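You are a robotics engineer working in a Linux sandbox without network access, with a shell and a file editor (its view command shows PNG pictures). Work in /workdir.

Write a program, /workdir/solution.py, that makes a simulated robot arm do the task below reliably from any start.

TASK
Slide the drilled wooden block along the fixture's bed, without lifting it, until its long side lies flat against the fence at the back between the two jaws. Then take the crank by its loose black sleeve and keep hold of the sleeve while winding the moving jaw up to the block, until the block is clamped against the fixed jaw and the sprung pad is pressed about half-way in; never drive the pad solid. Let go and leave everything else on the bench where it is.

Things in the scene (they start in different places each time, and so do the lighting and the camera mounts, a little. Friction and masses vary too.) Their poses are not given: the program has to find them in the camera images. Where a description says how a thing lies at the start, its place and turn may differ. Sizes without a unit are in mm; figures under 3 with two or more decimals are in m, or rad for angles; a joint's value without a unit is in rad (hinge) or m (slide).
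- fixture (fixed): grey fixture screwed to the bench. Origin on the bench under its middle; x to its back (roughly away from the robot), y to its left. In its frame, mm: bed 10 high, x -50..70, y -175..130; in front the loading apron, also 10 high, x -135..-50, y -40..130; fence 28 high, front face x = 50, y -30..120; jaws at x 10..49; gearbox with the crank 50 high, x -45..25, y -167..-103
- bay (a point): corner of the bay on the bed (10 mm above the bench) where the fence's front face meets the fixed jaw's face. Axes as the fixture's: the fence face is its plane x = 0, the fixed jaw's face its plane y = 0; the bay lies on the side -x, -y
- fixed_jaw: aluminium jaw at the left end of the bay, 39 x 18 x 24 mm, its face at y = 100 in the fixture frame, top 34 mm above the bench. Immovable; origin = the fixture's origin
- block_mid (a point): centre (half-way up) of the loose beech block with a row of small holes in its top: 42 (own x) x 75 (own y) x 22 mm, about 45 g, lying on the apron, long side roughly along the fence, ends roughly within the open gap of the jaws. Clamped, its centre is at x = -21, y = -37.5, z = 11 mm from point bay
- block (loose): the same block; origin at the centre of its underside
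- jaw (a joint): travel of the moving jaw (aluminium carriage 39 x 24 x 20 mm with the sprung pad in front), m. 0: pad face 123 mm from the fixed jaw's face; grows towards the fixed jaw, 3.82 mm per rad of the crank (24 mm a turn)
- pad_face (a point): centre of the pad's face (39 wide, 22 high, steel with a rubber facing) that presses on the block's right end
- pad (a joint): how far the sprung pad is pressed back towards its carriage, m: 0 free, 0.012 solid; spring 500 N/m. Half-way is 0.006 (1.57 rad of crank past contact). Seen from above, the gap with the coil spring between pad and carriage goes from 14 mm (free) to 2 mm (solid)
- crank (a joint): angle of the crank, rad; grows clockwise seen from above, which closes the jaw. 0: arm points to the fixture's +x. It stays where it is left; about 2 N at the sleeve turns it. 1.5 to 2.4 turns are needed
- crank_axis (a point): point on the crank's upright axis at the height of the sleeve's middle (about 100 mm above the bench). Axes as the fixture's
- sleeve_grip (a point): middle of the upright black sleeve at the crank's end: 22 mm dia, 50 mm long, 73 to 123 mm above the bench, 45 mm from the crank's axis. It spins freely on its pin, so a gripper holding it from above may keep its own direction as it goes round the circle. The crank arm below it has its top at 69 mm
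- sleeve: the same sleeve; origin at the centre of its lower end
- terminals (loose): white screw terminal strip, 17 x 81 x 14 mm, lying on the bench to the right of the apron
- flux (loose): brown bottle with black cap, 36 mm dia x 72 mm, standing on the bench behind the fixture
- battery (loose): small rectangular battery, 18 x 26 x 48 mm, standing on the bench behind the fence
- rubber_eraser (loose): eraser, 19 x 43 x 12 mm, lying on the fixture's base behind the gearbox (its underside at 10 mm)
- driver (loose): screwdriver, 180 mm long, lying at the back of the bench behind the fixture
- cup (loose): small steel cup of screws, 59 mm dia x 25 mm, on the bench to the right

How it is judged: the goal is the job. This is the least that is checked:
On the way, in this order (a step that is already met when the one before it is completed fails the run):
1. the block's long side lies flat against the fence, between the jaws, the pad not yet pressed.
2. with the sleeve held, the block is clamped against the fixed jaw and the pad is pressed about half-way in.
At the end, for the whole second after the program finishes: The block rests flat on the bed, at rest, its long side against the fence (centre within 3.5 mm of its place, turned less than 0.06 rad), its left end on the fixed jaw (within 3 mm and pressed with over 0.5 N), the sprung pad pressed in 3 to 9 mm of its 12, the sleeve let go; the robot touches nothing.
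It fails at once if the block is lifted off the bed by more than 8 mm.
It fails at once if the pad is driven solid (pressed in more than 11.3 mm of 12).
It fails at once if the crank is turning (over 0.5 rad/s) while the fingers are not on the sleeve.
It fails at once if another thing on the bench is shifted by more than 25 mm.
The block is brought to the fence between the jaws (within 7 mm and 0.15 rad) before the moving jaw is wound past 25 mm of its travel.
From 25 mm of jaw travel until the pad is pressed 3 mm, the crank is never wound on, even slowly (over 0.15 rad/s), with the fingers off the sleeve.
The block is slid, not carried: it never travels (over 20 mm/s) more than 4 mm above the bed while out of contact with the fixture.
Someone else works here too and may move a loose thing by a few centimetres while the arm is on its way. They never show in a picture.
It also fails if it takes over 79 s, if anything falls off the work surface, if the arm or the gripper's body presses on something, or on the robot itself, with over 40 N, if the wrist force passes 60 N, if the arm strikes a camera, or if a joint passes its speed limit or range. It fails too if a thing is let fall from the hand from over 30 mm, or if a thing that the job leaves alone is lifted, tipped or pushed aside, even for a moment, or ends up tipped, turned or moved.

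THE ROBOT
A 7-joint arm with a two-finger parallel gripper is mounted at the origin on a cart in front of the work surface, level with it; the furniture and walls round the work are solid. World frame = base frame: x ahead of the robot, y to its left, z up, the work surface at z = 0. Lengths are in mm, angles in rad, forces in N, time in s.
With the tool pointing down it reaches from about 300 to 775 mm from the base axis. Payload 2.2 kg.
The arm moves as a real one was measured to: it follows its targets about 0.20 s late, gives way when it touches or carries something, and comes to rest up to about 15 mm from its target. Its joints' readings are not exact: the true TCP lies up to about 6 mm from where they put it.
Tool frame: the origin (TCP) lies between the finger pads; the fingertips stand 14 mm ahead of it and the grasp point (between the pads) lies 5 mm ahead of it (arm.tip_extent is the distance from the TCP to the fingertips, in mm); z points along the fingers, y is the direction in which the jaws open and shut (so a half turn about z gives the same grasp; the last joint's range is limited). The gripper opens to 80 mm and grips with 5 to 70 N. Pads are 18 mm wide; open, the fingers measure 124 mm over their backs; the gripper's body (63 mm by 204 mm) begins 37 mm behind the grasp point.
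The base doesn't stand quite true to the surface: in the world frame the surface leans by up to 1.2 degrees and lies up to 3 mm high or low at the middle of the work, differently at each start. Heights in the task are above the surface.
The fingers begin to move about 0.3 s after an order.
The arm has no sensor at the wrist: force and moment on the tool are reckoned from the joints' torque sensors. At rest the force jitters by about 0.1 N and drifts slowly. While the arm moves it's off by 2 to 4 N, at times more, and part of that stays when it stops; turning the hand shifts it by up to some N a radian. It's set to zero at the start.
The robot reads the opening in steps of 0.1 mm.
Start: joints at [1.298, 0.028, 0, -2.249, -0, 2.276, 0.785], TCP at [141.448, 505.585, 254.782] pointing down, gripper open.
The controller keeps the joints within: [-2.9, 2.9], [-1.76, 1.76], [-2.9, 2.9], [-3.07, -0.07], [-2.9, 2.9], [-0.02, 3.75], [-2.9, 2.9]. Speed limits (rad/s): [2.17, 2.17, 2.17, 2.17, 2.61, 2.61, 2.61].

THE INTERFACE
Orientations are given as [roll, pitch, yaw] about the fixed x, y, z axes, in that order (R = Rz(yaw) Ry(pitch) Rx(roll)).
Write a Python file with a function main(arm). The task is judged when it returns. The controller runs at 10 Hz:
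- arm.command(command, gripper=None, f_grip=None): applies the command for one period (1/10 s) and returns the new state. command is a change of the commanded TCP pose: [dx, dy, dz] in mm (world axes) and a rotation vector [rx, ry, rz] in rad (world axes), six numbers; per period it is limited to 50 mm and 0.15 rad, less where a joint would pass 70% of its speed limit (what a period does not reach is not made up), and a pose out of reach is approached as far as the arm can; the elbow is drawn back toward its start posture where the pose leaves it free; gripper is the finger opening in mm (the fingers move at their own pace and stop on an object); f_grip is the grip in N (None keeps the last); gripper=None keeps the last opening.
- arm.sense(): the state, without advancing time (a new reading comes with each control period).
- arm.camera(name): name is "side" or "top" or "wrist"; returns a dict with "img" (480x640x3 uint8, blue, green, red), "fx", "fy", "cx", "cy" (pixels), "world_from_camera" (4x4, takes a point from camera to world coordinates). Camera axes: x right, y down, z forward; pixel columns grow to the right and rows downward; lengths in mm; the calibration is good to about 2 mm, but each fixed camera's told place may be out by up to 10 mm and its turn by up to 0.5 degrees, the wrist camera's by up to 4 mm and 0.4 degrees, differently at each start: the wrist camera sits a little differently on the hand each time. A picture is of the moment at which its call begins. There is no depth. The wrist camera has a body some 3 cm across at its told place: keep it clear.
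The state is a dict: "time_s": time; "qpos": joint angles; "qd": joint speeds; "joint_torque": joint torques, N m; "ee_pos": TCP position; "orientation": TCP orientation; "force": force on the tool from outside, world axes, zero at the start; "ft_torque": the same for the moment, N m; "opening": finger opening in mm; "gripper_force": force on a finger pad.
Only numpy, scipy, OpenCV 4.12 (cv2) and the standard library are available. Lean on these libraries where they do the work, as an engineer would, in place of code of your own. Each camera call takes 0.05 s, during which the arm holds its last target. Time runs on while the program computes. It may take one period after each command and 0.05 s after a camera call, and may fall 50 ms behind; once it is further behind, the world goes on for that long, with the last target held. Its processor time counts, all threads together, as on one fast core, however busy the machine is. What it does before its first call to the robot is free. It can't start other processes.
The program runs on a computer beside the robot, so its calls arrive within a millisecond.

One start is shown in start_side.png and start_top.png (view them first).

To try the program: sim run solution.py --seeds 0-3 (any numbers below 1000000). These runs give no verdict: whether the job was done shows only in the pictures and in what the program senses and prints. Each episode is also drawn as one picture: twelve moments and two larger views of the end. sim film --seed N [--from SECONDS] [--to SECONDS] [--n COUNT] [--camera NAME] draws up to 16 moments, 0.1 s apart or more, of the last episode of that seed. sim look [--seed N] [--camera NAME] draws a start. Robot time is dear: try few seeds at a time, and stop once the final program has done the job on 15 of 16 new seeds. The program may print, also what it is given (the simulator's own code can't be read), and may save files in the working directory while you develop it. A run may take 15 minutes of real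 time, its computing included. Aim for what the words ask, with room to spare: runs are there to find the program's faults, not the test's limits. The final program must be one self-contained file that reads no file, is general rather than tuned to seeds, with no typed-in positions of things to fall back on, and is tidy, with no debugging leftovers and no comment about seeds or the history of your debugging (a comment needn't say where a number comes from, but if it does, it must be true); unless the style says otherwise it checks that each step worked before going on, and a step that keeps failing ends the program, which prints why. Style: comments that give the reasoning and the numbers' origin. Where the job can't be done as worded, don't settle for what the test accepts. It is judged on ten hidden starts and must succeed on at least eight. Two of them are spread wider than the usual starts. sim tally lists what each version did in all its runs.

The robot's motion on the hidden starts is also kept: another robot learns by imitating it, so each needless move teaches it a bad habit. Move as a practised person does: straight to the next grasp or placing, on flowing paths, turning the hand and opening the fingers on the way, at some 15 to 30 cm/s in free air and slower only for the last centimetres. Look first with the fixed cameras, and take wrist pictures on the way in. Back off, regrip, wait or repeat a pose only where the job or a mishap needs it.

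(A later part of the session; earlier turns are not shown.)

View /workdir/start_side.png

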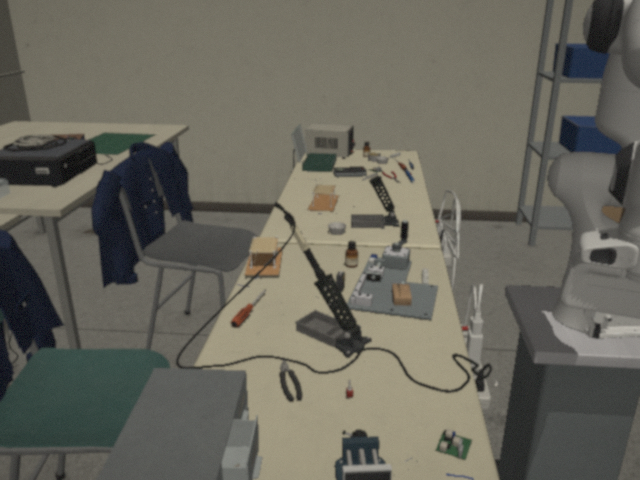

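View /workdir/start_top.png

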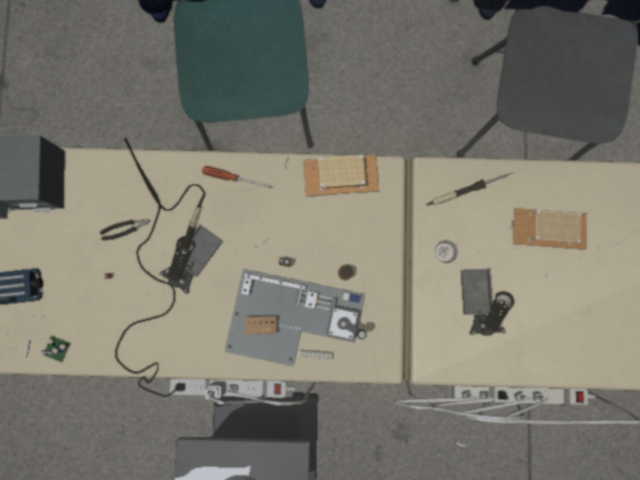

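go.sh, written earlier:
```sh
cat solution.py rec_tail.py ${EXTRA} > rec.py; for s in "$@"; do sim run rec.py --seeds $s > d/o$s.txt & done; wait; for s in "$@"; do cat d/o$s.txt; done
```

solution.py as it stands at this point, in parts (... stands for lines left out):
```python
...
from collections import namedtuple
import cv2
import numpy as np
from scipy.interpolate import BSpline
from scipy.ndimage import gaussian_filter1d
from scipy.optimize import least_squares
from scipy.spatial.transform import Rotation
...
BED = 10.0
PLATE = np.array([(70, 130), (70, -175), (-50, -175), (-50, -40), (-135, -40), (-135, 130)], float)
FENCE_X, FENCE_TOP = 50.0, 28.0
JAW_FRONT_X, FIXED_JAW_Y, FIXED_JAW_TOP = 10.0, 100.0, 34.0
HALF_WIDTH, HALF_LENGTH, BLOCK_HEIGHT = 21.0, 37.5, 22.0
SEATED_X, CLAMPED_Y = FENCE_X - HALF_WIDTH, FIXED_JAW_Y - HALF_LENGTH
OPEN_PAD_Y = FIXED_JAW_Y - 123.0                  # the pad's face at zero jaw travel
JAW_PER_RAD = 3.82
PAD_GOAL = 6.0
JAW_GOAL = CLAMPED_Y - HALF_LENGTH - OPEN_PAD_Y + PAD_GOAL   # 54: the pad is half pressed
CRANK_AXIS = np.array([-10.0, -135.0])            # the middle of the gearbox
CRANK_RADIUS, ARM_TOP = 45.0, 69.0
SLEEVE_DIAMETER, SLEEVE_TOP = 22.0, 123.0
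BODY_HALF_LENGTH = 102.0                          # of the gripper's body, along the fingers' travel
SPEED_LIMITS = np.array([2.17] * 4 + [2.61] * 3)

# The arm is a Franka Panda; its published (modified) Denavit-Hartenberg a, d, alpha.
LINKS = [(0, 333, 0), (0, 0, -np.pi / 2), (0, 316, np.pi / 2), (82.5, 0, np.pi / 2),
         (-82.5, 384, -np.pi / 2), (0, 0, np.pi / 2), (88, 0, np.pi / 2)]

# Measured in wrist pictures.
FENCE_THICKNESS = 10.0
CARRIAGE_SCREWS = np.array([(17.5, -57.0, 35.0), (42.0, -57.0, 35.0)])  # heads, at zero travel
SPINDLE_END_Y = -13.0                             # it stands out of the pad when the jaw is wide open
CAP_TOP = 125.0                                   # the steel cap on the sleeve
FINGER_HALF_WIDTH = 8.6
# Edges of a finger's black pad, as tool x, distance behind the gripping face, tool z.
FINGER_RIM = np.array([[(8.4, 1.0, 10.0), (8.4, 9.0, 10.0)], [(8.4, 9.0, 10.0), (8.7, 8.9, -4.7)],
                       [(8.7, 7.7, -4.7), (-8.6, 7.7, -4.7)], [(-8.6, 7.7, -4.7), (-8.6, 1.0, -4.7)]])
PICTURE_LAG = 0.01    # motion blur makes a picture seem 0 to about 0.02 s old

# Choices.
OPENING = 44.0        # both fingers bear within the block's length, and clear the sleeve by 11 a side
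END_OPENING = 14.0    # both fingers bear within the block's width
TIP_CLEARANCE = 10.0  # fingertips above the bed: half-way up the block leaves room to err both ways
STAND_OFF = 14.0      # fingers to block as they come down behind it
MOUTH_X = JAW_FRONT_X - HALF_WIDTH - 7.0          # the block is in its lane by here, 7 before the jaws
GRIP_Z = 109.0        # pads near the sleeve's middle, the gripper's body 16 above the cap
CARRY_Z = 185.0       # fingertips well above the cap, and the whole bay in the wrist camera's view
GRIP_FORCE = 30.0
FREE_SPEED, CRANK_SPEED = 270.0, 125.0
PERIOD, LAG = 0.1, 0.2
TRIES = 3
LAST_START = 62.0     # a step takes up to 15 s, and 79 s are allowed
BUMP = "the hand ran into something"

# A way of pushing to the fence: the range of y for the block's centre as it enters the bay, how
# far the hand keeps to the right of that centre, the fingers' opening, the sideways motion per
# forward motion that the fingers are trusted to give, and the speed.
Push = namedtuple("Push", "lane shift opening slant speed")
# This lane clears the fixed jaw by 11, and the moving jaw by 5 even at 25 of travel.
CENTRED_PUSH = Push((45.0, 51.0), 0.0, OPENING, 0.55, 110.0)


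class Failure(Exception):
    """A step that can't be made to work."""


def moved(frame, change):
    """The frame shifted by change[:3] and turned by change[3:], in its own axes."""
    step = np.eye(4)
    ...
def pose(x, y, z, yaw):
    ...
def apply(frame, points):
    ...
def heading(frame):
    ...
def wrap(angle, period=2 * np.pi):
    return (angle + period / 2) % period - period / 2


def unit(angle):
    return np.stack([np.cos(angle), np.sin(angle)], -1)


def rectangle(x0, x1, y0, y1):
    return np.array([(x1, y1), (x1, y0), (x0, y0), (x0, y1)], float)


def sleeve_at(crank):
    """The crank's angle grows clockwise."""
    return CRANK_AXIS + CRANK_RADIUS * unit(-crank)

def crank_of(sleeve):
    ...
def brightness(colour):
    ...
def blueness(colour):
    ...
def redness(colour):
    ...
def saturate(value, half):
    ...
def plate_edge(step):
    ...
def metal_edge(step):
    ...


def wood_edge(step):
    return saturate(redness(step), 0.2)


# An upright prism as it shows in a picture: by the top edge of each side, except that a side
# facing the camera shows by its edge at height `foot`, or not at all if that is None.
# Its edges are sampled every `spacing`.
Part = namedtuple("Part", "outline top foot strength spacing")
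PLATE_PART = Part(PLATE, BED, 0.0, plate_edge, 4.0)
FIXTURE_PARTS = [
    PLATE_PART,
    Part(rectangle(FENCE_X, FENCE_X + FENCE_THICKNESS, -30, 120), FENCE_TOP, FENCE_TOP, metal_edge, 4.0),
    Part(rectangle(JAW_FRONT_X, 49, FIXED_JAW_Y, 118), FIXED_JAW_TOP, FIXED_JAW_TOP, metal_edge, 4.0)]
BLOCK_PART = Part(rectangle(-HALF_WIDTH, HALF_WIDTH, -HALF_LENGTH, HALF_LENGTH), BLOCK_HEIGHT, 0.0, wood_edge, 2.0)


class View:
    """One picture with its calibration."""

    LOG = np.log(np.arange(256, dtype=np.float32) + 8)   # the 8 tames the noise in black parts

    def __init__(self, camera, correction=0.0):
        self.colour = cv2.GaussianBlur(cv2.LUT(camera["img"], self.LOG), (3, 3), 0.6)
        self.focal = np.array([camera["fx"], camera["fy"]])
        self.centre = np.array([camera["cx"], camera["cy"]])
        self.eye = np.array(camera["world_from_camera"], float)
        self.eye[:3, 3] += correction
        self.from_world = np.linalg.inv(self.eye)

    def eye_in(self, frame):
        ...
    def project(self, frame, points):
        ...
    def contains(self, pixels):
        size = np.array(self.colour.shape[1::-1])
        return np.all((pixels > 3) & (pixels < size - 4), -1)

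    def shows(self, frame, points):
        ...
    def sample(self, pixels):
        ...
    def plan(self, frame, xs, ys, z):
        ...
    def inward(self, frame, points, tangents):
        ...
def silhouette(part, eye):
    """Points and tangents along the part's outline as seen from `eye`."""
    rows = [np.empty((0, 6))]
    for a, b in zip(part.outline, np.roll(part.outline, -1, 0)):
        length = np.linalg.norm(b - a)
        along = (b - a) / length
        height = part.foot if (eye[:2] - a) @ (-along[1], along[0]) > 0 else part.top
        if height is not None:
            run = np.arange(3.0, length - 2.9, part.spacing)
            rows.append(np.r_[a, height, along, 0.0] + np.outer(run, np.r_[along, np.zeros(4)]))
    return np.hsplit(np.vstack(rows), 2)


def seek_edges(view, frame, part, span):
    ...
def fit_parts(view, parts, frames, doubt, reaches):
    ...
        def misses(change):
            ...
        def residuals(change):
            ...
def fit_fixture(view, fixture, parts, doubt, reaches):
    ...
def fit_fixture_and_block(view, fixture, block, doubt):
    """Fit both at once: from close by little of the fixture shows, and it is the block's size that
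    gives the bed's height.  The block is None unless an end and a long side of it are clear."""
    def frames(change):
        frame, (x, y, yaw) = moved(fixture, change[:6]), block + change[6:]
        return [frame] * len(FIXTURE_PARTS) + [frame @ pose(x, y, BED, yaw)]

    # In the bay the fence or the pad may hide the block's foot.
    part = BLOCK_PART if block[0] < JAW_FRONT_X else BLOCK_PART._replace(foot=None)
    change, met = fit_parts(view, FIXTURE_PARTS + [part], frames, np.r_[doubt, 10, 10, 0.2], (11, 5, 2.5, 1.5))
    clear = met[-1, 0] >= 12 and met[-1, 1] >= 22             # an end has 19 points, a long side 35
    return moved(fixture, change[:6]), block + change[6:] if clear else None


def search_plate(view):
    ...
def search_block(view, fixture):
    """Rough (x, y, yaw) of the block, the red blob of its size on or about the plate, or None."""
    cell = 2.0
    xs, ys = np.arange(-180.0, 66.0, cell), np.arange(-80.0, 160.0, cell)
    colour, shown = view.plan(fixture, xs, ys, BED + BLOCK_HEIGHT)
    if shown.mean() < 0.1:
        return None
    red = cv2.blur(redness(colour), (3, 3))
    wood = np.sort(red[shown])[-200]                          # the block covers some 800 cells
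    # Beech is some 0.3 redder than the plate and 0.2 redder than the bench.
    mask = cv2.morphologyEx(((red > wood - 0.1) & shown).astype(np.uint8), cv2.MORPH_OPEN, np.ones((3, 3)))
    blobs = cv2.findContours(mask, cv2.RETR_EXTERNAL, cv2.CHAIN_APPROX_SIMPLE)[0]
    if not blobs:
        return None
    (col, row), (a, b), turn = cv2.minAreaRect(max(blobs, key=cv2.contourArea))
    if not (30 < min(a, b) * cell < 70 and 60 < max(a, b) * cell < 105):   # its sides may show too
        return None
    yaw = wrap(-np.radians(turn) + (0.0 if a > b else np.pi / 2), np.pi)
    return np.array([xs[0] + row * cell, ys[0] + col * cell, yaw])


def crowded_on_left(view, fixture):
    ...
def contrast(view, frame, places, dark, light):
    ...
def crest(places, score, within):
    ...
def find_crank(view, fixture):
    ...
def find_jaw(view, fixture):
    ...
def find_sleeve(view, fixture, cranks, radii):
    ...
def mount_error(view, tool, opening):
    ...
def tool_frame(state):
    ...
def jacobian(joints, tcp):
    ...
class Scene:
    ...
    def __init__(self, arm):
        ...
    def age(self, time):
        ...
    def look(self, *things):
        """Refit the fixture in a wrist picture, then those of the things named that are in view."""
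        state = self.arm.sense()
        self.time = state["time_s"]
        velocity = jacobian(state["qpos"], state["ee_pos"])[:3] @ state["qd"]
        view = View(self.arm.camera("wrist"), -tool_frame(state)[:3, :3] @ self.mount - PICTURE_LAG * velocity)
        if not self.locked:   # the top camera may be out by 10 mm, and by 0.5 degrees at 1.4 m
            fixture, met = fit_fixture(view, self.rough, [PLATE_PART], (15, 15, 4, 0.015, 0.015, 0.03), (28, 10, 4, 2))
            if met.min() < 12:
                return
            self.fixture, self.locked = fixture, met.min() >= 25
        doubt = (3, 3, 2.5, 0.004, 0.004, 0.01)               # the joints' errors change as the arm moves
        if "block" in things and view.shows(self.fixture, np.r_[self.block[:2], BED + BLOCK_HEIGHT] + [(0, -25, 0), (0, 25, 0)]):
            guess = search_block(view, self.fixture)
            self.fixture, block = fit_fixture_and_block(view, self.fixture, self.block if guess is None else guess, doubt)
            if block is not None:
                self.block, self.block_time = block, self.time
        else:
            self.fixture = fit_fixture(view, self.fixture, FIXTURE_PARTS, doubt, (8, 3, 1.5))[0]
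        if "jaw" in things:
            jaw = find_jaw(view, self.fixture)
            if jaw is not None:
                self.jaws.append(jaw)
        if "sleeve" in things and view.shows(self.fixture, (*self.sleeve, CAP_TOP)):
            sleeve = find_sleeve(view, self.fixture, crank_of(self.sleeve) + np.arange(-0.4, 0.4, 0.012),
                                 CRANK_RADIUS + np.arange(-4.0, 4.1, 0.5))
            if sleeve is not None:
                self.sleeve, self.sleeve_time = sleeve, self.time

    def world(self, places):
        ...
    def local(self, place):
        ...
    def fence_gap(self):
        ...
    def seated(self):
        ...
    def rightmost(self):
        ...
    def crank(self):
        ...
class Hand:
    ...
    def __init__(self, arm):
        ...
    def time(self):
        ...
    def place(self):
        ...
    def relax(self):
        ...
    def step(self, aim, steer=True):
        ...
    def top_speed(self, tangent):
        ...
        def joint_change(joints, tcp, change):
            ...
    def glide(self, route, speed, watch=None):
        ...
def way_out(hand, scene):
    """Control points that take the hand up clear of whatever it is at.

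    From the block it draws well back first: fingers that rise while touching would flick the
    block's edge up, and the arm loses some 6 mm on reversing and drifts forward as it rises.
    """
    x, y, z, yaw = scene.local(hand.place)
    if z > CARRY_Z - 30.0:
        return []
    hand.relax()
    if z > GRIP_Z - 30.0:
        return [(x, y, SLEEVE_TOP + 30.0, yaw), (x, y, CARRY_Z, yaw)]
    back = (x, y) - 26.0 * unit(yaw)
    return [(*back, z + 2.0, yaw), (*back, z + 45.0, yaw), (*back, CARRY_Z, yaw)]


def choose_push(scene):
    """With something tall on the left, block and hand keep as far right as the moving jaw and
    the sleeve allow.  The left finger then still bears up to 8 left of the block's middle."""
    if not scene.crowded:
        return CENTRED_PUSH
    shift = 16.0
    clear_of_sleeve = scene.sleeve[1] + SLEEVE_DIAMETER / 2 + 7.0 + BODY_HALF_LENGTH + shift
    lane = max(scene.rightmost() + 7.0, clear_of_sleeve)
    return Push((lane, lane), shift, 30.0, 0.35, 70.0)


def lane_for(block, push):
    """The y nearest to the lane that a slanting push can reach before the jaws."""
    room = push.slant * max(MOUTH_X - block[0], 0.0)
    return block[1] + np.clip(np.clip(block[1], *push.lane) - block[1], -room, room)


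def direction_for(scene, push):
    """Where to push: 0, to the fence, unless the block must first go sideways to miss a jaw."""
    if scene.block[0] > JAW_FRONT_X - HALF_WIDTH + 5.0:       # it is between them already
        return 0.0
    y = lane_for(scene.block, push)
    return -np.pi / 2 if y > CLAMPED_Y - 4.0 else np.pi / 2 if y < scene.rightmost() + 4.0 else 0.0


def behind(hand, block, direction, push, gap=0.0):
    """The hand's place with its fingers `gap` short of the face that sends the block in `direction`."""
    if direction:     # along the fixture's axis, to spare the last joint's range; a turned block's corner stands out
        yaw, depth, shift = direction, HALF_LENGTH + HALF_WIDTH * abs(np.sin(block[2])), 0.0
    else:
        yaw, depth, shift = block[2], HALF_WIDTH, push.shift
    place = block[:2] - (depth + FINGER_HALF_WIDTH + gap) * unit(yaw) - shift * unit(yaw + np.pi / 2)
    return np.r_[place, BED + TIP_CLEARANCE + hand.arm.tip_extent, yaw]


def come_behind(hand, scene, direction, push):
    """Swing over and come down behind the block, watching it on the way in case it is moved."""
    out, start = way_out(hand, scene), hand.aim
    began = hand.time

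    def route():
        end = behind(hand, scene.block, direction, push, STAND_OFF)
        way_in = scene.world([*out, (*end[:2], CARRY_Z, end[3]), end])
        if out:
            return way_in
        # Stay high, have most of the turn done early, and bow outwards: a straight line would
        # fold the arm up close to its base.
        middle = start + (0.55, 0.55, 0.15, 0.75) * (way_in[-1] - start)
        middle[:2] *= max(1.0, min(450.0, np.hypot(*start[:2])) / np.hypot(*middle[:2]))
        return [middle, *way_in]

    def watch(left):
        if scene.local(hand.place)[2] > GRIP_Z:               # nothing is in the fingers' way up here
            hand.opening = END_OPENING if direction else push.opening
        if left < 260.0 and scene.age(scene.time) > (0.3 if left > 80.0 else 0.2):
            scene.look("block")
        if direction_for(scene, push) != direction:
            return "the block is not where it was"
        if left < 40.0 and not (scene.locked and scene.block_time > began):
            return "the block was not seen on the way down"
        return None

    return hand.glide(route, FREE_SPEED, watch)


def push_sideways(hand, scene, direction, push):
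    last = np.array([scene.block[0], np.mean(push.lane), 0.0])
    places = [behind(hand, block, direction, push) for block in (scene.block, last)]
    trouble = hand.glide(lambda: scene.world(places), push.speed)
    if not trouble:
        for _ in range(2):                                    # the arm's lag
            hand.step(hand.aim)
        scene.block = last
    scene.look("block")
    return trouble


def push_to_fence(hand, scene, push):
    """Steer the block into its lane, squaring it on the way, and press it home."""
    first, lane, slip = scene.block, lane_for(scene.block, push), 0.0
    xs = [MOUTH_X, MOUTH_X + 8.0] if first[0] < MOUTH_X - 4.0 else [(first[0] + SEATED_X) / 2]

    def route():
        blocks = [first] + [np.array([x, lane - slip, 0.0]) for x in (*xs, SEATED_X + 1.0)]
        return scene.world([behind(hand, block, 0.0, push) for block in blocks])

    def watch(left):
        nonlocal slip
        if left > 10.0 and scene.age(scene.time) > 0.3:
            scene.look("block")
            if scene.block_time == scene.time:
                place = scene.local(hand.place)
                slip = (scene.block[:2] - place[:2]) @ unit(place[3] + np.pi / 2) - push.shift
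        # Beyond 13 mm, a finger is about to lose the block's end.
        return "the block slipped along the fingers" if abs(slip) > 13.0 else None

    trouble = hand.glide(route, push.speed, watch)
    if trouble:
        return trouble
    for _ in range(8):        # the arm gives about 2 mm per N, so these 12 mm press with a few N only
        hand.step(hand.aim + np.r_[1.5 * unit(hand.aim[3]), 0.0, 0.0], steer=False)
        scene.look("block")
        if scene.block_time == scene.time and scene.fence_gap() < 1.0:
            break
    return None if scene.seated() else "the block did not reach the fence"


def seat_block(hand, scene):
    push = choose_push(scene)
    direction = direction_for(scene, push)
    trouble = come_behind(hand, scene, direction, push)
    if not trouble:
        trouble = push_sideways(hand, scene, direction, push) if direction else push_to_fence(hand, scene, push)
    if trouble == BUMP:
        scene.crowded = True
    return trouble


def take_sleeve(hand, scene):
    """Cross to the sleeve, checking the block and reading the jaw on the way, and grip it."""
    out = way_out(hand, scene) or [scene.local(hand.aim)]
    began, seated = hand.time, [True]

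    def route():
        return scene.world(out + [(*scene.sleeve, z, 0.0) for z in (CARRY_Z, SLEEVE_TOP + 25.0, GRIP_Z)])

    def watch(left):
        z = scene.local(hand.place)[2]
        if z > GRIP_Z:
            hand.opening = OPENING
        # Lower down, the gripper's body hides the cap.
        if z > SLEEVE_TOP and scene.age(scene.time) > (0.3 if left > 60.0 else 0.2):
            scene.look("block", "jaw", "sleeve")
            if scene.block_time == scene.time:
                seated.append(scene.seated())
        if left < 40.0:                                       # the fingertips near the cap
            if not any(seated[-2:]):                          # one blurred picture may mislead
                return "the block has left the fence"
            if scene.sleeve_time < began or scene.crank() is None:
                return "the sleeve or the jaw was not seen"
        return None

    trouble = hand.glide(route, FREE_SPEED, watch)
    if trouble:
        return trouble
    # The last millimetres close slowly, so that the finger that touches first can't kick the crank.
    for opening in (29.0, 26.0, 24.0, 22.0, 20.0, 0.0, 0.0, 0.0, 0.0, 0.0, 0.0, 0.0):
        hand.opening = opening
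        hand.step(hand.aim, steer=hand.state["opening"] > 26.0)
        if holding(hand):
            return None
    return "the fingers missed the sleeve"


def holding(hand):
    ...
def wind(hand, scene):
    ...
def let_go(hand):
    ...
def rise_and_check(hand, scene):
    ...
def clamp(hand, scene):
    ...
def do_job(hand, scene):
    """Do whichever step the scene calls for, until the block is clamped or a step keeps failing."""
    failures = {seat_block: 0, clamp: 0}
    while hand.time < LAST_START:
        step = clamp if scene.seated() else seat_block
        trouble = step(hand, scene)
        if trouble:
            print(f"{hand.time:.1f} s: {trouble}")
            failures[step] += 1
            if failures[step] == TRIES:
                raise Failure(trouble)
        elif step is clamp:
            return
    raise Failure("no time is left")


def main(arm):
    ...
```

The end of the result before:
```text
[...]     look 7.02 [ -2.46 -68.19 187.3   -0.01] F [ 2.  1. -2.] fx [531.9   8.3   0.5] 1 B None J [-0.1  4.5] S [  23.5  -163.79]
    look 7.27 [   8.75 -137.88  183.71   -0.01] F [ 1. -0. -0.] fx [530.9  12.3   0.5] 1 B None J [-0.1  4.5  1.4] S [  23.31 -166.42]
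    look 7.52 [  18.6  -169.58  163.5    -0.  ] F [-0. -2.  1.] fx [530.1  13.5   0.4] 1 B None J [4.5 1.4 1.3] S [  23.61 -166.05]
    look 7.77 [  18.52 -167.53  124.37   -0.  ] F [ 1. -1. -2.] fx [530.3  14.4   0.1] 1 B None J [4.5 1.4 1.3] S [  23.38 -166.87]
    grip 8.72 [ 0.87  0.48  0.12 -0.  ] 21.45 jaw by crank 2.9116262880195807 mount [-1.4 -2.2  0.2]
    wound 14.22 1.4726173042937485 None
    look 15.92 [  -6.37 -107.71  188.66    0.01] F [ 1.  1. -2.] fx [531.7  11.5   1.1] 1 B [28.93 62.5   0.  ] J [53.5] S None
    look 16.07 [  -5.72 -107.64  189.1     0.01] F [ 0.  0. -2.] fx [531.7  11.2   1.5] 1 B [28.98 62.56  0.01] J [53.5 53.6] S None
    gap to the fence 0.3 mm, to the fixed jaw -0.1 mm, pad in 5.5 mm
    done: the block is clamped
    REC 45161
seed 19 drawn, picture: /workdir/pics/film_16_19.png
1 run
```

```bash
cd /workdir; cp solution.py d/sol_G.py; python3 - <<'E'
s=open('solution.py').read()
def rep(a,b):
    global s
    assert s.count(a)>=1,a
    s=s.replace(a,b)
def between(a,b,new):
    global s
    i=s.index(a);j=s.index(b,i);s=s[:i]+new+s[j:]
rep("BODY_HALF_LENGTH = 102.0                          # of the gripper's body, along the fingers' travel\n","")
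between("# A way of pushing","class Failure",'''LANE = (45.0, 51.0)   # block centres that clear the fixed jaw by 11, and a jaw at 25 of travel by 5

# A way of pushing: the direction in which the block is to go, the hand's turn from that direction,
# the fingers' opening, the distance from the TCP to the block's face, the sideways motion per
# forward motion that the contact is trusted to give, and the speed.
Push = namedtuple("Push", "direction turn opening reach slant speed")
TWO_FINGERS = Push(0.0, 0.0, OPENING, FINGER_HALF_WIDTH, 0.55, 110.0)
# With the back of the shut fingers: less steady, but the gripper's body takes 63 across, not 204.
# Of the two quarter turns, this one puts the wrist camera on the right.
EDGE_ON = Push(0.0, -np.pi / 2, 0.0, FINGER_THICKNESS, 0.2, 80.0)
# On an end of the block, with both fingers within its width.
LEFTWARDS = Push(np.pi / 2, 0.0, 14.0, FINGER_HALF_WIDTH, 0.0, 80.0)
RIGHTWARDS = LEFTWARDS._replace(direction=-np.pi / 2)


''')
rep('BUMP = "the hand ran into something"\n\nLANE','BUMP = "the hand ran into something"\nLANE')
rep("END_OPENING = 14.0    # both fingers bear within the block's width\n","")
rep("FINGER_HALF_WIDTH = 8.6\n","FINGER_HALF_WIDTH, FINGER_THICKNESS = 8.6, 14.0\nBODY_ROW = 425                                    # from here down the gripper's body may hide the scene\n")
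# per-side feet
rep('''facing the camera shows by its edge at height `foot`, or not at all if that is None.
# Its edges are sampled every `spacing`.
Part = namedtuple("Part", "outline top foot strength spacing")''','''facing the camera shows by its edge at height `foot`, or not at all if its number is in `hidden`.
# Its edges are sampled every `spacing`.
Part = namedtuple("Part", "outline top foot strength spacing hidden", defaults=[()])''')
between("    for a, b in zip(part.outline","    return np.hsplit",'''    for side, (a, b) in enumerate(zip(part.outline, np.roll(part.outline, -1, 0))):
        length = np.linalg.norm(b - a)
        along = (b - a) / length
        facing = (eye[:2] - a) @ (-along[1], along[0]) > 0
        if not (facing and side in part.hidden):
            run = np.arange(3.0, length - 2.9, part.spacing)
            rows.append(np.r_[a, part.foot if facing else part.top, along, 0.0] + np.outer(run, np.r_[along, np.zeros(4)]))
''')
rep('''def rectangle(x0, x1, y0, y1):
''','''def rectangle(x0, x1, y0, y1):
    """Its sides are 0: back, 1: right, 2: front, 3: left."""
''')
between("    # In the bay the fence or the pad","    change, met = fit_parts(view, FIXTURE_PARTS + [part]",'''    part = BLOCK_PART
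    if block[0] > JAW_FRONT_X:        # the fence hides the block's foot, and from well to the right so does the jaw
        part = part._replace(hidden=(0, 1) if view.eye_in(fixture)[1] < block[1] - 100.0 else (0,))
''')
rep("def __init__(self, camera, correction=0.0):","def __init__(self, camera, correction=0.0, last_row=None):")
rep("        self.focal = np","        self.limits = np.array([self.colour.shape[1], last_row or self.colour.shape[0]])\n        self.focal = np")
rep('''        size = np.array(self.colour.shape[1::-1])
        return np.all((pixels > 3) & (pixels < size - 4), -1)''','''        return np.all((pixels > 3) & (pixels < self.limits - 4), -1)''')
rep("@ self.mount - PICTURE_LAG * velocity)","@ self.mount - PICTURE_LAG * velocity, BODY_ROW)")
rep("view.shows(self.fixture, np.r_[self.block[:2], BED + BLOCK_HEIGHT] + [(0, -25, 0), (0, 25, 0)])","view.shows(self.fixture, (*self.block[:2], BED + BLOCK_HEIGHT))")
rep('''    (col, row), (a, b), turn = cv2.minAreaRect(max(blobs, key=cv2.contourArea))
''','''    blob = max(blobs, key=cv2.contourArea)
    if not cv2.erode(shown.astype(np.uint8), np.ones((3, 3)))[blob[:, 0, 1], blob[:, 0, 0]].all():
        return None                                           # it is cut off by the picture's edge
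    (col, row), (a, b), turn = cv2.minAreaRect(blob)
''')
rep("cv2.CHAIN_APPROX_SIMPLE","cv2.CHAIN_APPROX_NONE")
rep('''    back = (x, y) - 26.0 * unit(yaw)
''','''    away = (x, y) - scene.block[:2]
    back = (x, y) + 26.0 * away / np.linalg.norm(away)
''')
between("def choose_push","def take_sleeve",'''def lane_for(block, push):
    """The y nearest to the lane that a slanting push can reach before the jaws."""
    room = push.slant * max(MOUTH_X - block[0], 0.0)
    return block[1] + np.clip(np.clip(block[1], *LANE) - block[1], -room, room)


def choose_push(scene):
    """Straight for the fence, unless the block must first go sideways to miss a jaw."""
    push = EDGE_ON if scene.crowded else TWO_FINGERS
    if scene.block[0] > JAW_FRONT_X - HALF_WIDTH + 5.0:       # it is between them already
        return push
    y = lane_for(scene.block, push)
    return RIGHTWARDS if y > CLAMPED_Y - 4.0 else LEFTWARDS if y < scene.rightmost() + 4.0 else push


def behind(hand, scene, block, push, gap=0.0):
    """The hand's place, square to the face that is pushed and `gap` short of it."""
    line = block[2] + push.direction
    place = block[:2] - ((HALF_LENGTH if push.direction else HALF_WIDTH) + push.reach + gap) * unit(line)
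    # The last joint is at 0.785 plus the hand's bearing from the base less its yaw, and stops at 2.9.
    x, y, _ = apply(scene.fixture, (*place, 0.0))
    yaw = max(line + push.turn, np.arctan2(y, x) - heading(scene.fixture) - 2.0)
    return np.r_[place, BED + TIP_CLEARANCE + hand.arm.tip_extent, yaw]


def come_behind(hand, scene, push):
    """Swing over and come down behind the block, watching it on the way in case it is moved."""
    out, start = way_out(hand, scene), hand.aim
    began = hand.time

    def route():
        end = behind(hand, scene, scene.block, push, STAND_OFF)
        way_in = scene.world([*out, (*end[:2], CARRY_Z, end[3]), end])
        if out:
            return way_in
        # Stay high, have most of the turn done early, and bow outwards: a straight line would
        # fold the arm up close to its base.
        middle = start + (0.55, 0.55, 0.15, 0.75) * (way_in[-1] - start)
        middle[:2] *= max(1.0, min(450.0, np.hypot(*start[:2])) / np.hypot(*middle[:2]))
        return [middle, *way_in]

    def watch(left):
        if scene.local(hand.place)[2] > GRIP_Z:               # nothing is in the fingers' way up here
            hand.opening = push.opening
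        if left < 260.0 and scene.age(scene.time) > (0.3 if left > 80.0 else 0.2):
            scene.look("block")
        if choose_push(scene) != push:
            return "the block is not where it was"
        if left < 40.0 and not (scene.locked and scene.block_time > began):
            return "the block was not seen on the way down"
        return None

    return hand.glide(route, FREE_SPEED, watch)


def slide(hand, scene, push, goals):
    """Push the block along the (x, y) of `goals`, squaring it on the first stretch, and make up
    for its slipping across the fingers."""
    first, across, slip = scene.block, unit(push.direction + np.pi / 2), 0.0
    depth = (HALF_LENGTH if push.direction else HALF_WIDTH) + push.reach

    def route():
        blocks = [first] + [np.r_[goal - slip * across, 0.0] for goal in goals]
        return scene.world([behind(hand, scene, block, push) for block in blocks])

    def follow():
        """Look at the block, expecting it in front of the fingers once they have reached it."""
        nonlocal slip
        place = scene.local(hand.place)
        line = place[3] - push.turn
        if (scene.block[:2] - place[:2]) @ unit(line) < depth:
            centre = place[:2] + depth * unit(line) + slip * unit(line + np.pi / 2)
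            scene.block = np.r_[centre, line - push.direction]
        scene.look("block")
        if scene.block_time == scene.time:
            place = scene.local(hand.place)
            slip = (scene.block[:2] - place[:2]) @ unit(scene.block[2] + push.direction + np.pi / 2)

    def watch(left):
        if left > 10.0 and scene.age(scene.time) > 0.3:
            follow()
        # The push is steady only while the block's centre lies between the outermost contacts.
        return "the block slipped off the fingers" if abs(slip) > push.opening / 2 + FINGER_HALF_WIDTH else None

    trouble = hand.glide(route, push.speed, watch)
    if not trouble:
        hand.step(hand.aim)
    follow()
    return trouble


def seat_block(hand, scene):
    """One push: to the fence, or sideways into line with the bay."""
    push = choose_push(scene)
    trouble = come_behind(hand, scene, push)
    if trouble:
        return trouble
    x, lane = scene.block[0], lane_for(scene.block, push)
    if push.direction:
        return slide(hand, scene, push, [(x, np.mean(LANE))])
    xs = [MOUTH_X, MOUTH_X + 8.0] if x < MOUTH_X - 4.0 else [(x + SEATED_X) / 2]
    trouble = slide(hand, scene, push, [(x, lane) for x in (*xs, SEATED_X + 2.0)])
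    if trouble:
        return trouble
    for _ in range(8):        # the arm gives about 2 mm per N, so these 12 mm press with a few N only
        if scene.block_time == scene.time and scene.fence_gap() < 1.0:
            break
        hand.step(hand.aim + np.r_[1.5 * unit(heading(scene.fixture)), 0.0, 0.0], steer=False)
        scene.look("block")
    if scene.age(scene.block_time) > 1.0:
        return "the block was not seen at the fence"
    return None if scene.seated() else "the block did not reach the fence"


''')
rep('''            failures[step] += 1
''','''            failures[step] += 1
            scene.crowded |= step is seat_block and trouble == BUMP
''')
open('solution.py','w').write(s)
E
bash go.sh 28 19 13 55
```

```text
seed 28: ran (20.18 s, 0.18 s of it while the program computed)
  peaks (forces smoothed over 0.04 s; joint_speed as a share of its limit): {'wrist_N': 12.03, 'joint_speed': 0.47}
  printed:
    top [574.43  44.35  -0.01] -0.1790178076442982 [-84.    40.72   0.27] [  31.27 -152.94] crowded True
    look 2.98 [-238.4   151.79  212.01   -0.76] F [-1.  0. -0.] fx [574.4  44.4  -0. ] 0 B None J [] S None
    look 3.33 [-198.45  108.68  201.73   -1.03] F [-1.  2. -0.] fx [579.6  34.9   0.1] 0 B [-82.48  42.06   0.27] J [] S None
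    look 3.68 [-156.51   54.95  151.72   -1.22] F [-0. -0.  2.] fx [577.9  32.7   3.7] 0 B [-83.14  43.45   0.28] J [] S None
    look 3.93 [-143.98   31.24  103.2    -1.29] F [-1.  0.  0.] fx [578.1  32.7   4.1] 1 B [-82.96  43.74   0.27] J [] S None
    look 4.18 [-137.77   27.57   64.17   -1.3 ] F [-1.  1.  2.] fx [578.6  32.5   4. ] 1 B [-83.16  44.07   0.27] J [] S None
    look 4.53 [-134.34   28.19   35.36   -1.3 ] F [-3.  1.  1.] fx [578.8  32.7   3.1] 1 B [-83.18  44.12   0.27] J [] S None
    look 4.88 [-110.52   33.03   36.14   -1.33] F [-2.  2.  1.] fx [578.6  32.4   3.7] 1 B [-76.98  44.58   0.26] J [] S None
    look 5.23 [-89.61  37.94  34.38  -1.42] F [-1.  2.  2.] fx [578.9  31.9   4.1] 1 B [-54.7   47.14   0.19] J [] S None
    look 5.58 [-68.4   41.13  34.07  -1.5 ] F [-1.  2.  2.] fx [578.6  31.2   4.2] 1 B [-32.56  47.88   0.12] J [] S None
    look 5.93 [-45.68  43.15  33.58  -1.56] F [-1.  1.  1.] fx [579.   30.2   5.1] 1 B [-10.08  47.18   0.05] J [] S None
    look 6.48 [-8.9  42.35 32.61 -1.57] F [-10.  -0.  11.] fx [580.   28.4   5.3] 1 B [27.54 46.81  0.01] J [] S None
    look 6.63 [-9.01 42.25 32.9  -1.57] F [-6. -1.  5.] fx [580.   28.4   5.2] 1 B [27.54 46.74  0.01] J [] S None
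    look 6.78 [-8.84 42.08 32.96 -1.57] F [-7. -1.  5.] fx [580.   28.5   5.2] 1 B [27.72 46.63  0.01] J [] S None
    look 6.93 [-8.73 41.93 33.02 -1.57] F [-7. -1.  5.] fx [579.9  28.6   5.2] 1 B [27.84 46.48  0.01] J [] S None
    look 7.08 [-8.52 41.79 33.14 -1.57] F [-7. -1.  4.] fx [579.9  28.7   5.2] 1 B [28.01 46.26  0.  ] J [] S None
    look 7.23 [-8.45 41.68 33.13 -1.57] F [-8. -1.  4.] fx [579.9  28.8   5.3] 1 B [28.07 46.13  0.  ] J [] S None
    look 7.38 [-8.36 41.59 33.13 -1.57] F [-9. -1.  5.] fx [579.9  28.9   5.3] 1 B [28.14 45.99  0.  ] J [] S None
    look 8.33 [-22.47  39.59 151.44  -1.52] F [-2.  4.  1.] fx [578.3  28.4   2. ] 1 B [28.72 45.21  0.  ] J [0.7] S None
    look 8.68 [-15.35  -4.09 178.33  -1.25] F [-1.  1.  1.] fx [577.   29.2   3.7] 1 B [28.59 44.8   0.  ] J [0.7 0.6] S None
    look 9.03 [ -7.37 -40.08 178.67  -0.94] F [-2.  1. -1.] fx [576.1  29.3   3.2] 1 B [28.74 44.52  0.  ] J [0.7 0.6 0.4] S None
    look 9.38 [  3.57 -75.74 185.02  -0.64] F [-2.  0.  0.] fx [575.1  29.2   3.1] 1 B [28.9  44.48  0.  ] J [0.6 0.4 0.6] S [  30.49 -152.89]
    look 9.73 [  14.01 -112.14  184.52   -0.34] F [-2.  1.  1.] fx [573.9  28.5   4. ] 1 B [29.22 44.53  0.  ] J [0.4 0.6 1.1] S [  30.48 -151.62]
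    look 9.98 [  23.04 -136.76  179.16   -0.13] F [-2.  1.  1.] fx [573.   28.2   2.8] 1 B [29.04 46.16  0.  ] J [0.6 1.1 1.8] S [  30.41 -151.27]
    look 10.23 [  25.55 -151.67  158.22   -0.02] F [-1.  0.  1.] fx [572.4  27.6   3.2] 1 B None J [1.1 1.8 2.4] S [  29.8 -150.9]
    grip 11.38 [ 1.22  0.36  1.32 -0.  ] 21.45 jaw by crank 1.4521194710724314 mount [ 1.4 -1.8  1.8]
    wound 16.98 1.4530019534348155 None
    look 18.68 [  -8.91 -111.53  191.75    0.01] F [ 0.  0. -0.] fx [574.6  28.7   2.8] 1 B [28.72 62.47 -0.  ] J [53.3] S None
    look 18.83 [  -8.52 -111.5   191.5     0.01] F [-0.  0. -0.] fx [574.6  28.5   3. ] 1 B [28.82 62.48 -0.  ] J [53.3 53.4] S None
    gap to the fence 0.2 mm, to the fixed jaw 0.0 mm, pad in 5.4 mm
    done: the block is clamped
    REC 43831
seed 28 drawn, picture: /workdir/pics/film_20_28.png
1 run
seed 19: ran (22.17 s, 0.22 s of it while the program computed)
  peaks (forces smoothed over 0.04 s; joint_speed as a share of its limit): {'wrist_N': 18.82, 'joint_speed': 0.47}
  printed:
    top [540.65  25.78  -0.09] -0.16906512814465105 [-74.64  49.01   0.04] [  24.42 -163.99] crowded True
    look 3.22 [-206.41  166.32  207.81   -1.04] F [-0.  1. -1.] fx [540.6  25.8  -0.1] 0 B None J [] S None
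    look 3.57 [-165.58   91.35  200.24   -1.29] F [1. 1. 0.] fx [540.4  40.8  -5.8] 0 B None J [] S None
    look 3.82 [-142.14   53.67  167.1    -1.42] F [1. 0. 0.] fx [540.4  40.8  -5.8] 0 B None J [] S None
    look 4.07 [-136.83   45.64  112.95   -1.51] F [ 0. -0. -2.] fx [540.4  40.8  -5.8] 0 B None J [] S None
    4.1 s: the block was not seen on the way down
    look 4.42 [-129.28   72.89   84.49   -1.52] F [ 1.  0. -3.] fx [536.3  14.6   1.3] 0 B [-73.92  51.51   0.03] J [] S None
    look 4.77 [-123.47   70.32  165.88   -1.52] F [-1.  0.  2.] fx [535.6  13.4   0.8] 0 B [-74.96  50.87   0.02] J [] S None
    look 5.02 [-129.58   52.31  146.24   -1.55] F [-0.  0.  0.] fx [535.2  13.6  -0.1] 1 B [-75.13  51.78   0.02] J [] S None
    look 5.27 [-133.16   48.63   89.13   -1.55] F [ 1.  1. -1.] fx [535.5  14.6  -0.3] 1 B [-74.39  52.15   0.02] J [] S None
    look 5.52 [-131.05   47.97   48.07   -1.55] F [ 1.  0. -2.] fx [535.8  14.8  -0.5] 1 B [-74.51  52.48   0.03] J [] S None
    look 5.87 [-124.06   48.96   33.57   -1.55] F [-1. -1. -2.] fx [536.1  14.8   0. ] 1 B [-74.64  52.34   0.02] J [] S None
    look 6.22 [-103.16   51.83   35.73   -1.56] F [-1. -0. -2.] fx [536.9  14.2   0.8] 1 B [-68.18  51.45  -0.  ] J [] S None
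    look 6.57 [-74.    51.14  34.35  -1.57] F [-1.  0. -0.] fx [537.1  13.6   1.5] 1 B [-38.8   50.09  -0.02] J [] S None
    look 6.92 [-45.51  53.18  34.34  -1.57] F [-0.  2. -1.] fx [536.8  12.6   1.9] 1 B [-10.12  52.33  -0.02] J [] S None
    look 7.47 [-8.88 52.42 33.24 -1.58] F [-7. -1.  6.] fx [537.1  11.8   2.9] 1 B [27.15 51.79  0.  ] J [] S None
    look 7.62 [-8.9  52.38 33.26 -1.57] F [-7. -2.  6.] fx [537.1  11.8   2.9] 1 B [27.19 51.82  0.  ] J [] S None
    look 7.77 [-8.82 52.33 33.25 -1.57] F [-7. -1.  4.] fx [536.9  11.8   3. ] 1 B [27.23 51.84  0.  ] J [] S None
    look 7.92 [-8.81 52.34 33.27 -1.57] F [-8. -2.  4.] fx [536.9  11.7   3.1] 1 B [27.22 51.86  0.01] J [] S None
    look 8.07 [-8.73 52.26 33.26 -1.56] F [-9. -1.  4.] fx [536.9  11.8   3.1] 1 B [27.28 51.82  0.  ] J [] S None
    look 8.22 [-8.71 52.24 33.26 -1.56] F [-9. -1.  3.] fx [536.9  11.8   3.1] 1 B [27.3  51.83  0.  ] J [] S None
    look 8.37 [-8.71 52.19 33.27 -1.56] F [-10.  -1.   4.] fx [536.8  11.8   3.2] 1 B [27.29 51.82  0.  ] J [] S None
    look 8.52 [-8.61 52.18 33.31 -1.56] F [-11.  -1.   4.] fx [536.8  11.7   3.2] 1 B [27.36 51.83  0.  ] J [] S None
    look 8.67 [-7.94 52.18 33.65 -1.56] F [-12.  -0.   4.] fx [536.4  11.7   3. ] 1 B [28.01 51.83  0.  ] J [] S None
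    look 9.62 [-21.04  53.35 148.62  -1.51] F [0. 2. 2.] fx [535.5  10.7   0.3] 1 B [28.39 51.66  0.01] J [] S None
    look 9.97 [-17.26   7.54 176.63  -1.27] F [ 2. -0. -1.] fx [534.3  12.3   0.6] 1 B [28.46 49.97  0.  ] J [0.5] S None
    10.4 s: the hand ran into something
    look 10.52 [-12.58 -17.1  173.83  -1.11] F [ 0.  1. -1.] fx [533.4  11.5   0.7] 1 B [28.63 50.88 -0.  ] J [0.5 1.8] S None
    look 10.87 [-12.35 -18.22 172.32  -1.07] F [ 0.  2. -2.] fx [533.5  11.6   0.8] 1 B [28.65 50.97  0.  ] J [0.5 1.8 1.5] S None
    look 11.22 [ -1.86 -60.17 177.49  -0.82] F [ 0. -1. -1.] fx [532.3  13.3   0.1] 1 B [28.62 49.8   0.01] J [ 1.8  1.5 -0.1] S [  23.   -168.28]
    look 11.57 [  7.26 -96.22 179.54  -0.53] F [ 0. -0. -1.] fx [530.7  11.    1.3] 1 B [28.82 51.26  0.01] J [ 1.5 -0.1  2.3] S [  22.82 -165.37]
    look 11.92 [  16.94 -134.74  179.94   -0.23] F [ 2.  0. -0.] fx [529.1  10.5   0.1] 1 B [28.63 53.32  0.01] J [-0.1  2.3  3.1] S [  22.65 -164.16]
    look 12.17 [  21.   -162.96  172.74   -0.06] F [ 2. -0.  0.] fx [529.   13.6  -0.3] 1 B None J [2.3 3.1 0.4] S [  22.85 -166.92]
    look 12.42 [  19.79 -165.83  138.79   -0.  ] F [ 2.  1. -1.] fx [530.   13.2   0.2] 1 B None J [3.1 0.4 1.3] S [  23.06 -166.18]
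    grip 13.37 [ 2.36  0.64 -0.84  0.  ] 21.45 jaw by crank 2.8889256627548074 mount [-1.4 -2.2  0.2]
    wound 18.87 1.4673736308940764 None
    look 20.67 [  -4.14 -109.2   188.11    0.01] F [ 2.  1. -2.] fx [531.6  11.5   0.5] 1 B [28.74 63.17 -0.  ] J [53.6] S None
    look 20.82 [  -3.22 -109.15  189.82    0.01] F [ 2.  1. -2.] fx [531.6  11.3   1.2] 1 B [28.9  62.64  0.  ] J [53.6 53.5] S None
    gap to the fence 0.3 mm, to the fixed jaw -0.1 mm, pad in 5.4 mm
    done: the block is clamped
    REC 45161
seed 19 drawn, picture: /workdir/pics/film_23_19.png
1 run
seed 13: ran (18.97 s, 0.12 s of it while the program computed)
  peaks (forces smoothed over 0.04 s; joint_speed as a share of its limit): {'wrist_N': 12.85, 'joint_speed': 0.45}
  printed:
    top [606.29 -13.43   0.01] -0.08594791613402496 [-82.76  54.81  -0.29] [ -53.58 -146.2 ] crowded True
    look 3.33 [-216.05  197.83  210.36   -1.3 ] F [5. 1. 0.] fx [602.1 -17.4  -0. ] 0 B None J [] S None
    look 3.67 [-177.25  133.71  192.33   -1.54] F [6. 1. 1.] fx [598.9 -16.9  -0. ] 0 B [-81.59  54.48  -0.29] J [] S None
    look 4.03 [-149.21   85.06  137.98   -1.74] F [5. 0. 1.] fx [598.2 -18.2   3.4] 1 B [-82.3   56.02  -0.3 ] J [] S None
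    look 4.28 [-140.59   73.21   88.68   -1.81] F [5. 0. 2.] fx [598.5 -18.4   3.1] 1 B [-82.02  56.41  -0.3 ] J [] S None
    look 4.53 [-136.4    69.18   54.2    -1.82] F [5. 1. 1.] fx [599.1 -18.5   2.3] 1 B [-81.8   56.91  -0.3 ] J [] S None
    look 4.88 [-131.97   69.08   34.97   -1.82] F [ 4.  1. -0.] fx [599.  -18.6   1.6] 1 B [-81.84  56.86  -0.3 ] J [] S None
    look 5.22 [-108.92   66.05   36.75   -1.79] F [4. 0. 0.] fx [598.4 -19.    1.7] 1 B [-75.13  55.72  -0.28] J [] S None
    look 5.58 [-86.54  59.86  34.37  -1.72] F [4. 0. 1.] fx [597.9 -19.8   1.9] 1 B [-51.5   51.91  -0.2 ] J [] S None
    look 5.92 [-65.39  56.3   34.32  -1.63] F [4. 2. 1.] fx [597.4 -20.    2. ] 1 B [-29.57  50.43  -0.17] J [] S None
    look 6.28 [-52.23  52.58  34.41  -1.58] F [3. 2. 2.] fx [607.2 -22.    2.2] 1 B [-16.59  49.47  -0.06] J [] S None
    look 6.92 [-7.24 53.79 35.46 -1.57] F [-6.  1.  6.] fx [599.6 -22.6   2.4] 1 B [28.56 52.1  -0.  ] J [] S None
    look 7.78 [-21.5   56.93 126.09  -1.55] F [6. 1. 1.] fx [597.9 -23.   -0. ] 1 B [28.91 50.98 -0.  ] J [] S None
    look 8.12 [-30.37  21.08 175.88  -1.33] F [4. 1. 2.] fx [596.9 -21.8   2.1] 1 B [28.85 51.19  0.  ] J [10.7] S None
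    look 8.47 [-34.31 -19.43 176.16  -1.02] F [6. 2. 0.] fx [595.7 -22.1   1.5] 1 B [28.83 50.72  0.  ] J [10.7 10.5] S None
    look 8.82 [-38.53 -55.56 183.46  -0.72] F [4. 2. 1.] fx [595.1 -21.5   1.5] 1 B [28.79 50.6   0.  ] J [10.7 10.5 10.5] S [ -55.41 -148.29]
    look 9.18 [-45.52 -96.74 181.29  -0.42] F [3. 2. 0.] fx [594.  -21.1   1.1] 1 B [28.83 50.63  0.  ] J [10.5 10.5 10.3] S [ -55.4  -148.43]
    look 9.53 [ -53.   -133.13  178.8    -0.12] F [4. 2. 1.] fx [593.3 -21.6   1.4] 1 B None J [10.5 10.3 11. ] S [ -54.8  -147.36]
    look 9.78 [ -58.79 -149.64  160.82   -0.02] F [4. 1. 3.] fx [592.6 -22.    2.4] 1 B None J [10.3 11.  10.9] S [ -54.77 -147.55]
    look 10.03 [ -58.79 -145.63  122.45    0.01] F [3. 2. 1.] fx [593.3 -21.6   3. ] 1 B None J [11.  10.9 10.4] S [ -53.79 -148.  ]
    grip 10.97 [-1.58  0.2   0.54  0.  ] 21.45 jaw by crank 10.898664313763291 mount [-0.2  1.8 -1.6]
    wound 15.78 1.4965682114219923 None
    look 17.48 [  -9.96 -108.28  190.37    0.  ] F [3. 4. 1.] fx [593.6 -24.    1.8] 1 B [28.94 62.38  0.  ] J [53.8] S None
    look 17.62 [  -9.54 -108.63  192.8     0.  ] F [2. 3. 1.] fx [593.5 -23.9   1.6] 1 B [28.98 62.27  0.  ] J [53.8 53.7] S None
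    gap to the fence 0.1 mm, to the fixed jaw 0.2 mm, pad in 6.0 mm
    done: the block is clamped
    REC 50060
seed 13 drawn, picture: /workdir/pics/film_22_13.png
1 run
seed 55: ran (21.13 s, 0.13 s of it while the program computed)
  peaks (forces smoothed over 0.04 s; joint_speed as a share of its limit): {'wrist_N': 19.36, 'joint_speed': 0.46}
  printed:
    top [505.68  -8.47  -0.07] -0.10310623614115036 [-68.75  51.29   0.27] [  -2.35 -179.35] crowded True
    look 2.93 [-182.62  208.4   207.93   -0.82] F [-3.  2. -1.] fx [518.4  -9.2  -0.1] 0 B None J [] S None
    look 3.28 [-150.72  135.26  195.59   -1.05] F [-2.  2.  0.] fx [517.1  -7.2   0.6] 1 B [-68.32  51.63   0.27] J [] S None
    look 3.63 [-129.4    67.74  157.74   -1.23] F [-1.  2.  2.] fx [516.1  -8.4   2.2] 1 B [-68.43  52.11   0.27] J [] S None
    look 3.88 [-125.52   47.91  107.71   -1.28] F [-2.  2.  0.] fx [516.   -8.8   2.3] 1 B [-68.45  52.36   0.28] J [] S None
    look 4.13 [-123.99   39.57   66.85   -1.3 ] F [-2.  2. -0.] fx [515.8  -8.7   1.4] 1 B [-67.86  53.07   0.27] J [] S None
    look 4.48 [-118.27   38.56   36.67   -1.31] F [-2.  1.  0.] fx [515.6  -8.9   0.8] 1 B [-67.37  53.3    0.27] J [] S None
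    look 4.83 [-95.94  43.09  36.11  -1.33] F [-2.  1.  0.] fx [514.9  -9.8   0.7] 1 B [-62.11  54.19   0.26] J [] S None
    look 5.18 [-77.66  48.14  34.51  -1.43] F [-4.  1.  1.] fx [515.3 -10.3   1.2] 1 B [-42.75  56.4    0.18] J [] S None
    look 5.53 [-58.32  49.31  34.28  -1.54] F [-3.  1.  1.] fx [514.8 -10.8   1. ] 1 B [-22.31  55.71   0.15] J [] S None
    look 5.88 [-41.91  50.5   34.7   -1.57] F [-3.  2.  0.] fx [523.6 -12.2   1.4] 1 B [-6.53 54.49  0.06] J [] S None
    look 6.43 [-7.86 50.44 35.24 -1.58] F [-11.   1.  11.] fx [518.6 -13.    0.8] 1 B [28.1  53.29 -0.  ] J [] S None
    look 6.58 [-7.7  50.38 35.21 -1.57] F [-13.   1.  12.] fx [518.5 -13.    0.9] 1 B [28.21 53.24 -0.  ] J [] S None
    7.8 s: the hand ran into something
    8.4 s: the hand ran into something
    look 9.33 [-47.46  45.66 132.91  -1.52] F [-2.  2.  0.] fx [516.  -11.7  -1.6] 1 B [29.08 52.35  0.  ] J [] S None
    look 9.68 [-47.29   6.63 176.23  -1.3 ] F [-1.  0.  3.] fx [514.4 -10.4   0.8] 1 B [29.13 52.06  0.  ] J [4.7] S None
    look 10.03 [-43.13 -33.75 178.46  -1.01] F [-2. -0.  0.] fx [513.  -10.5   0.4] 1 B [28.91 51.9   0.  ] J [4.7 4.4] S None
    look 10.38 [-32.19 -71.77 187.08  -0.73] F [-1. -0.  0.] fx [511.5 -10.7   0.8] 1 B [28.88 52.05  0.  ] J [4.7 4.4 4.6] S [   2.33 -179.71]
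    look 10.73 [ -20.55 -112.4   184.07   -0.46] F [-1.  1.  0.] fx [510.1 -11.6   1.1] 1 B [28.92 52.32  0.  ] J [4.4 4.6 4.9] S [   1.57 -179.95]
    look 11.08 [  -7.59 -152.72  181.16   -0.18] F [-0. -0.  1.] fx [508.9 -12.    1.2] 1 B None J [4.6 4.9 5.1] S [   0.87 -179.33]
    look 11.33 [  -4.14 -178.15  169.06   -0.03] F [-1.  0.  2.] fx [508.4 -13.    2. ] 1 B None J [4.9 5.1 5.2] S [   0.69 -178.83]
    look 11.58 [  -4.23 -177.57  133.14    0.01] F [-2.  0.  1.] fx [508.8 -13.5   2.8] 1 B None J [4.9 5.1 5.2] S [   0.77 -178.9 ]
    grip 12.63 [1.47 0.4  0.11 0.01] 21.45 jaw by crank 5.081233988809481 mount [ 2.4 -1.  -2.2]
    wound 17.93 1.4618174963399624 None
    look 19.63 [  -6.09 -110.7   191.33    0.01] F [ 0. -1.  0.] fx [510.2 -14.2   1. ] 1 B [29.27 62.72 -0.  ] J [54.] S None
    look 19.78 [  -5.71 -111.24  192.94    0.01] F [-0. -1.  0.] fx [510.1 -14.    0.9] 1 B [29.25 62.5   0.  ] J [54.  53.8] S None
    gap to the fence -0.2 mm, to the fixed jaw 0.0 mm, pad in 5.9 mm
    done: the block is clamped
    REC 45823
seed 55 drawn, picture: /workdir/pics/film_21_55.png
1 run
```

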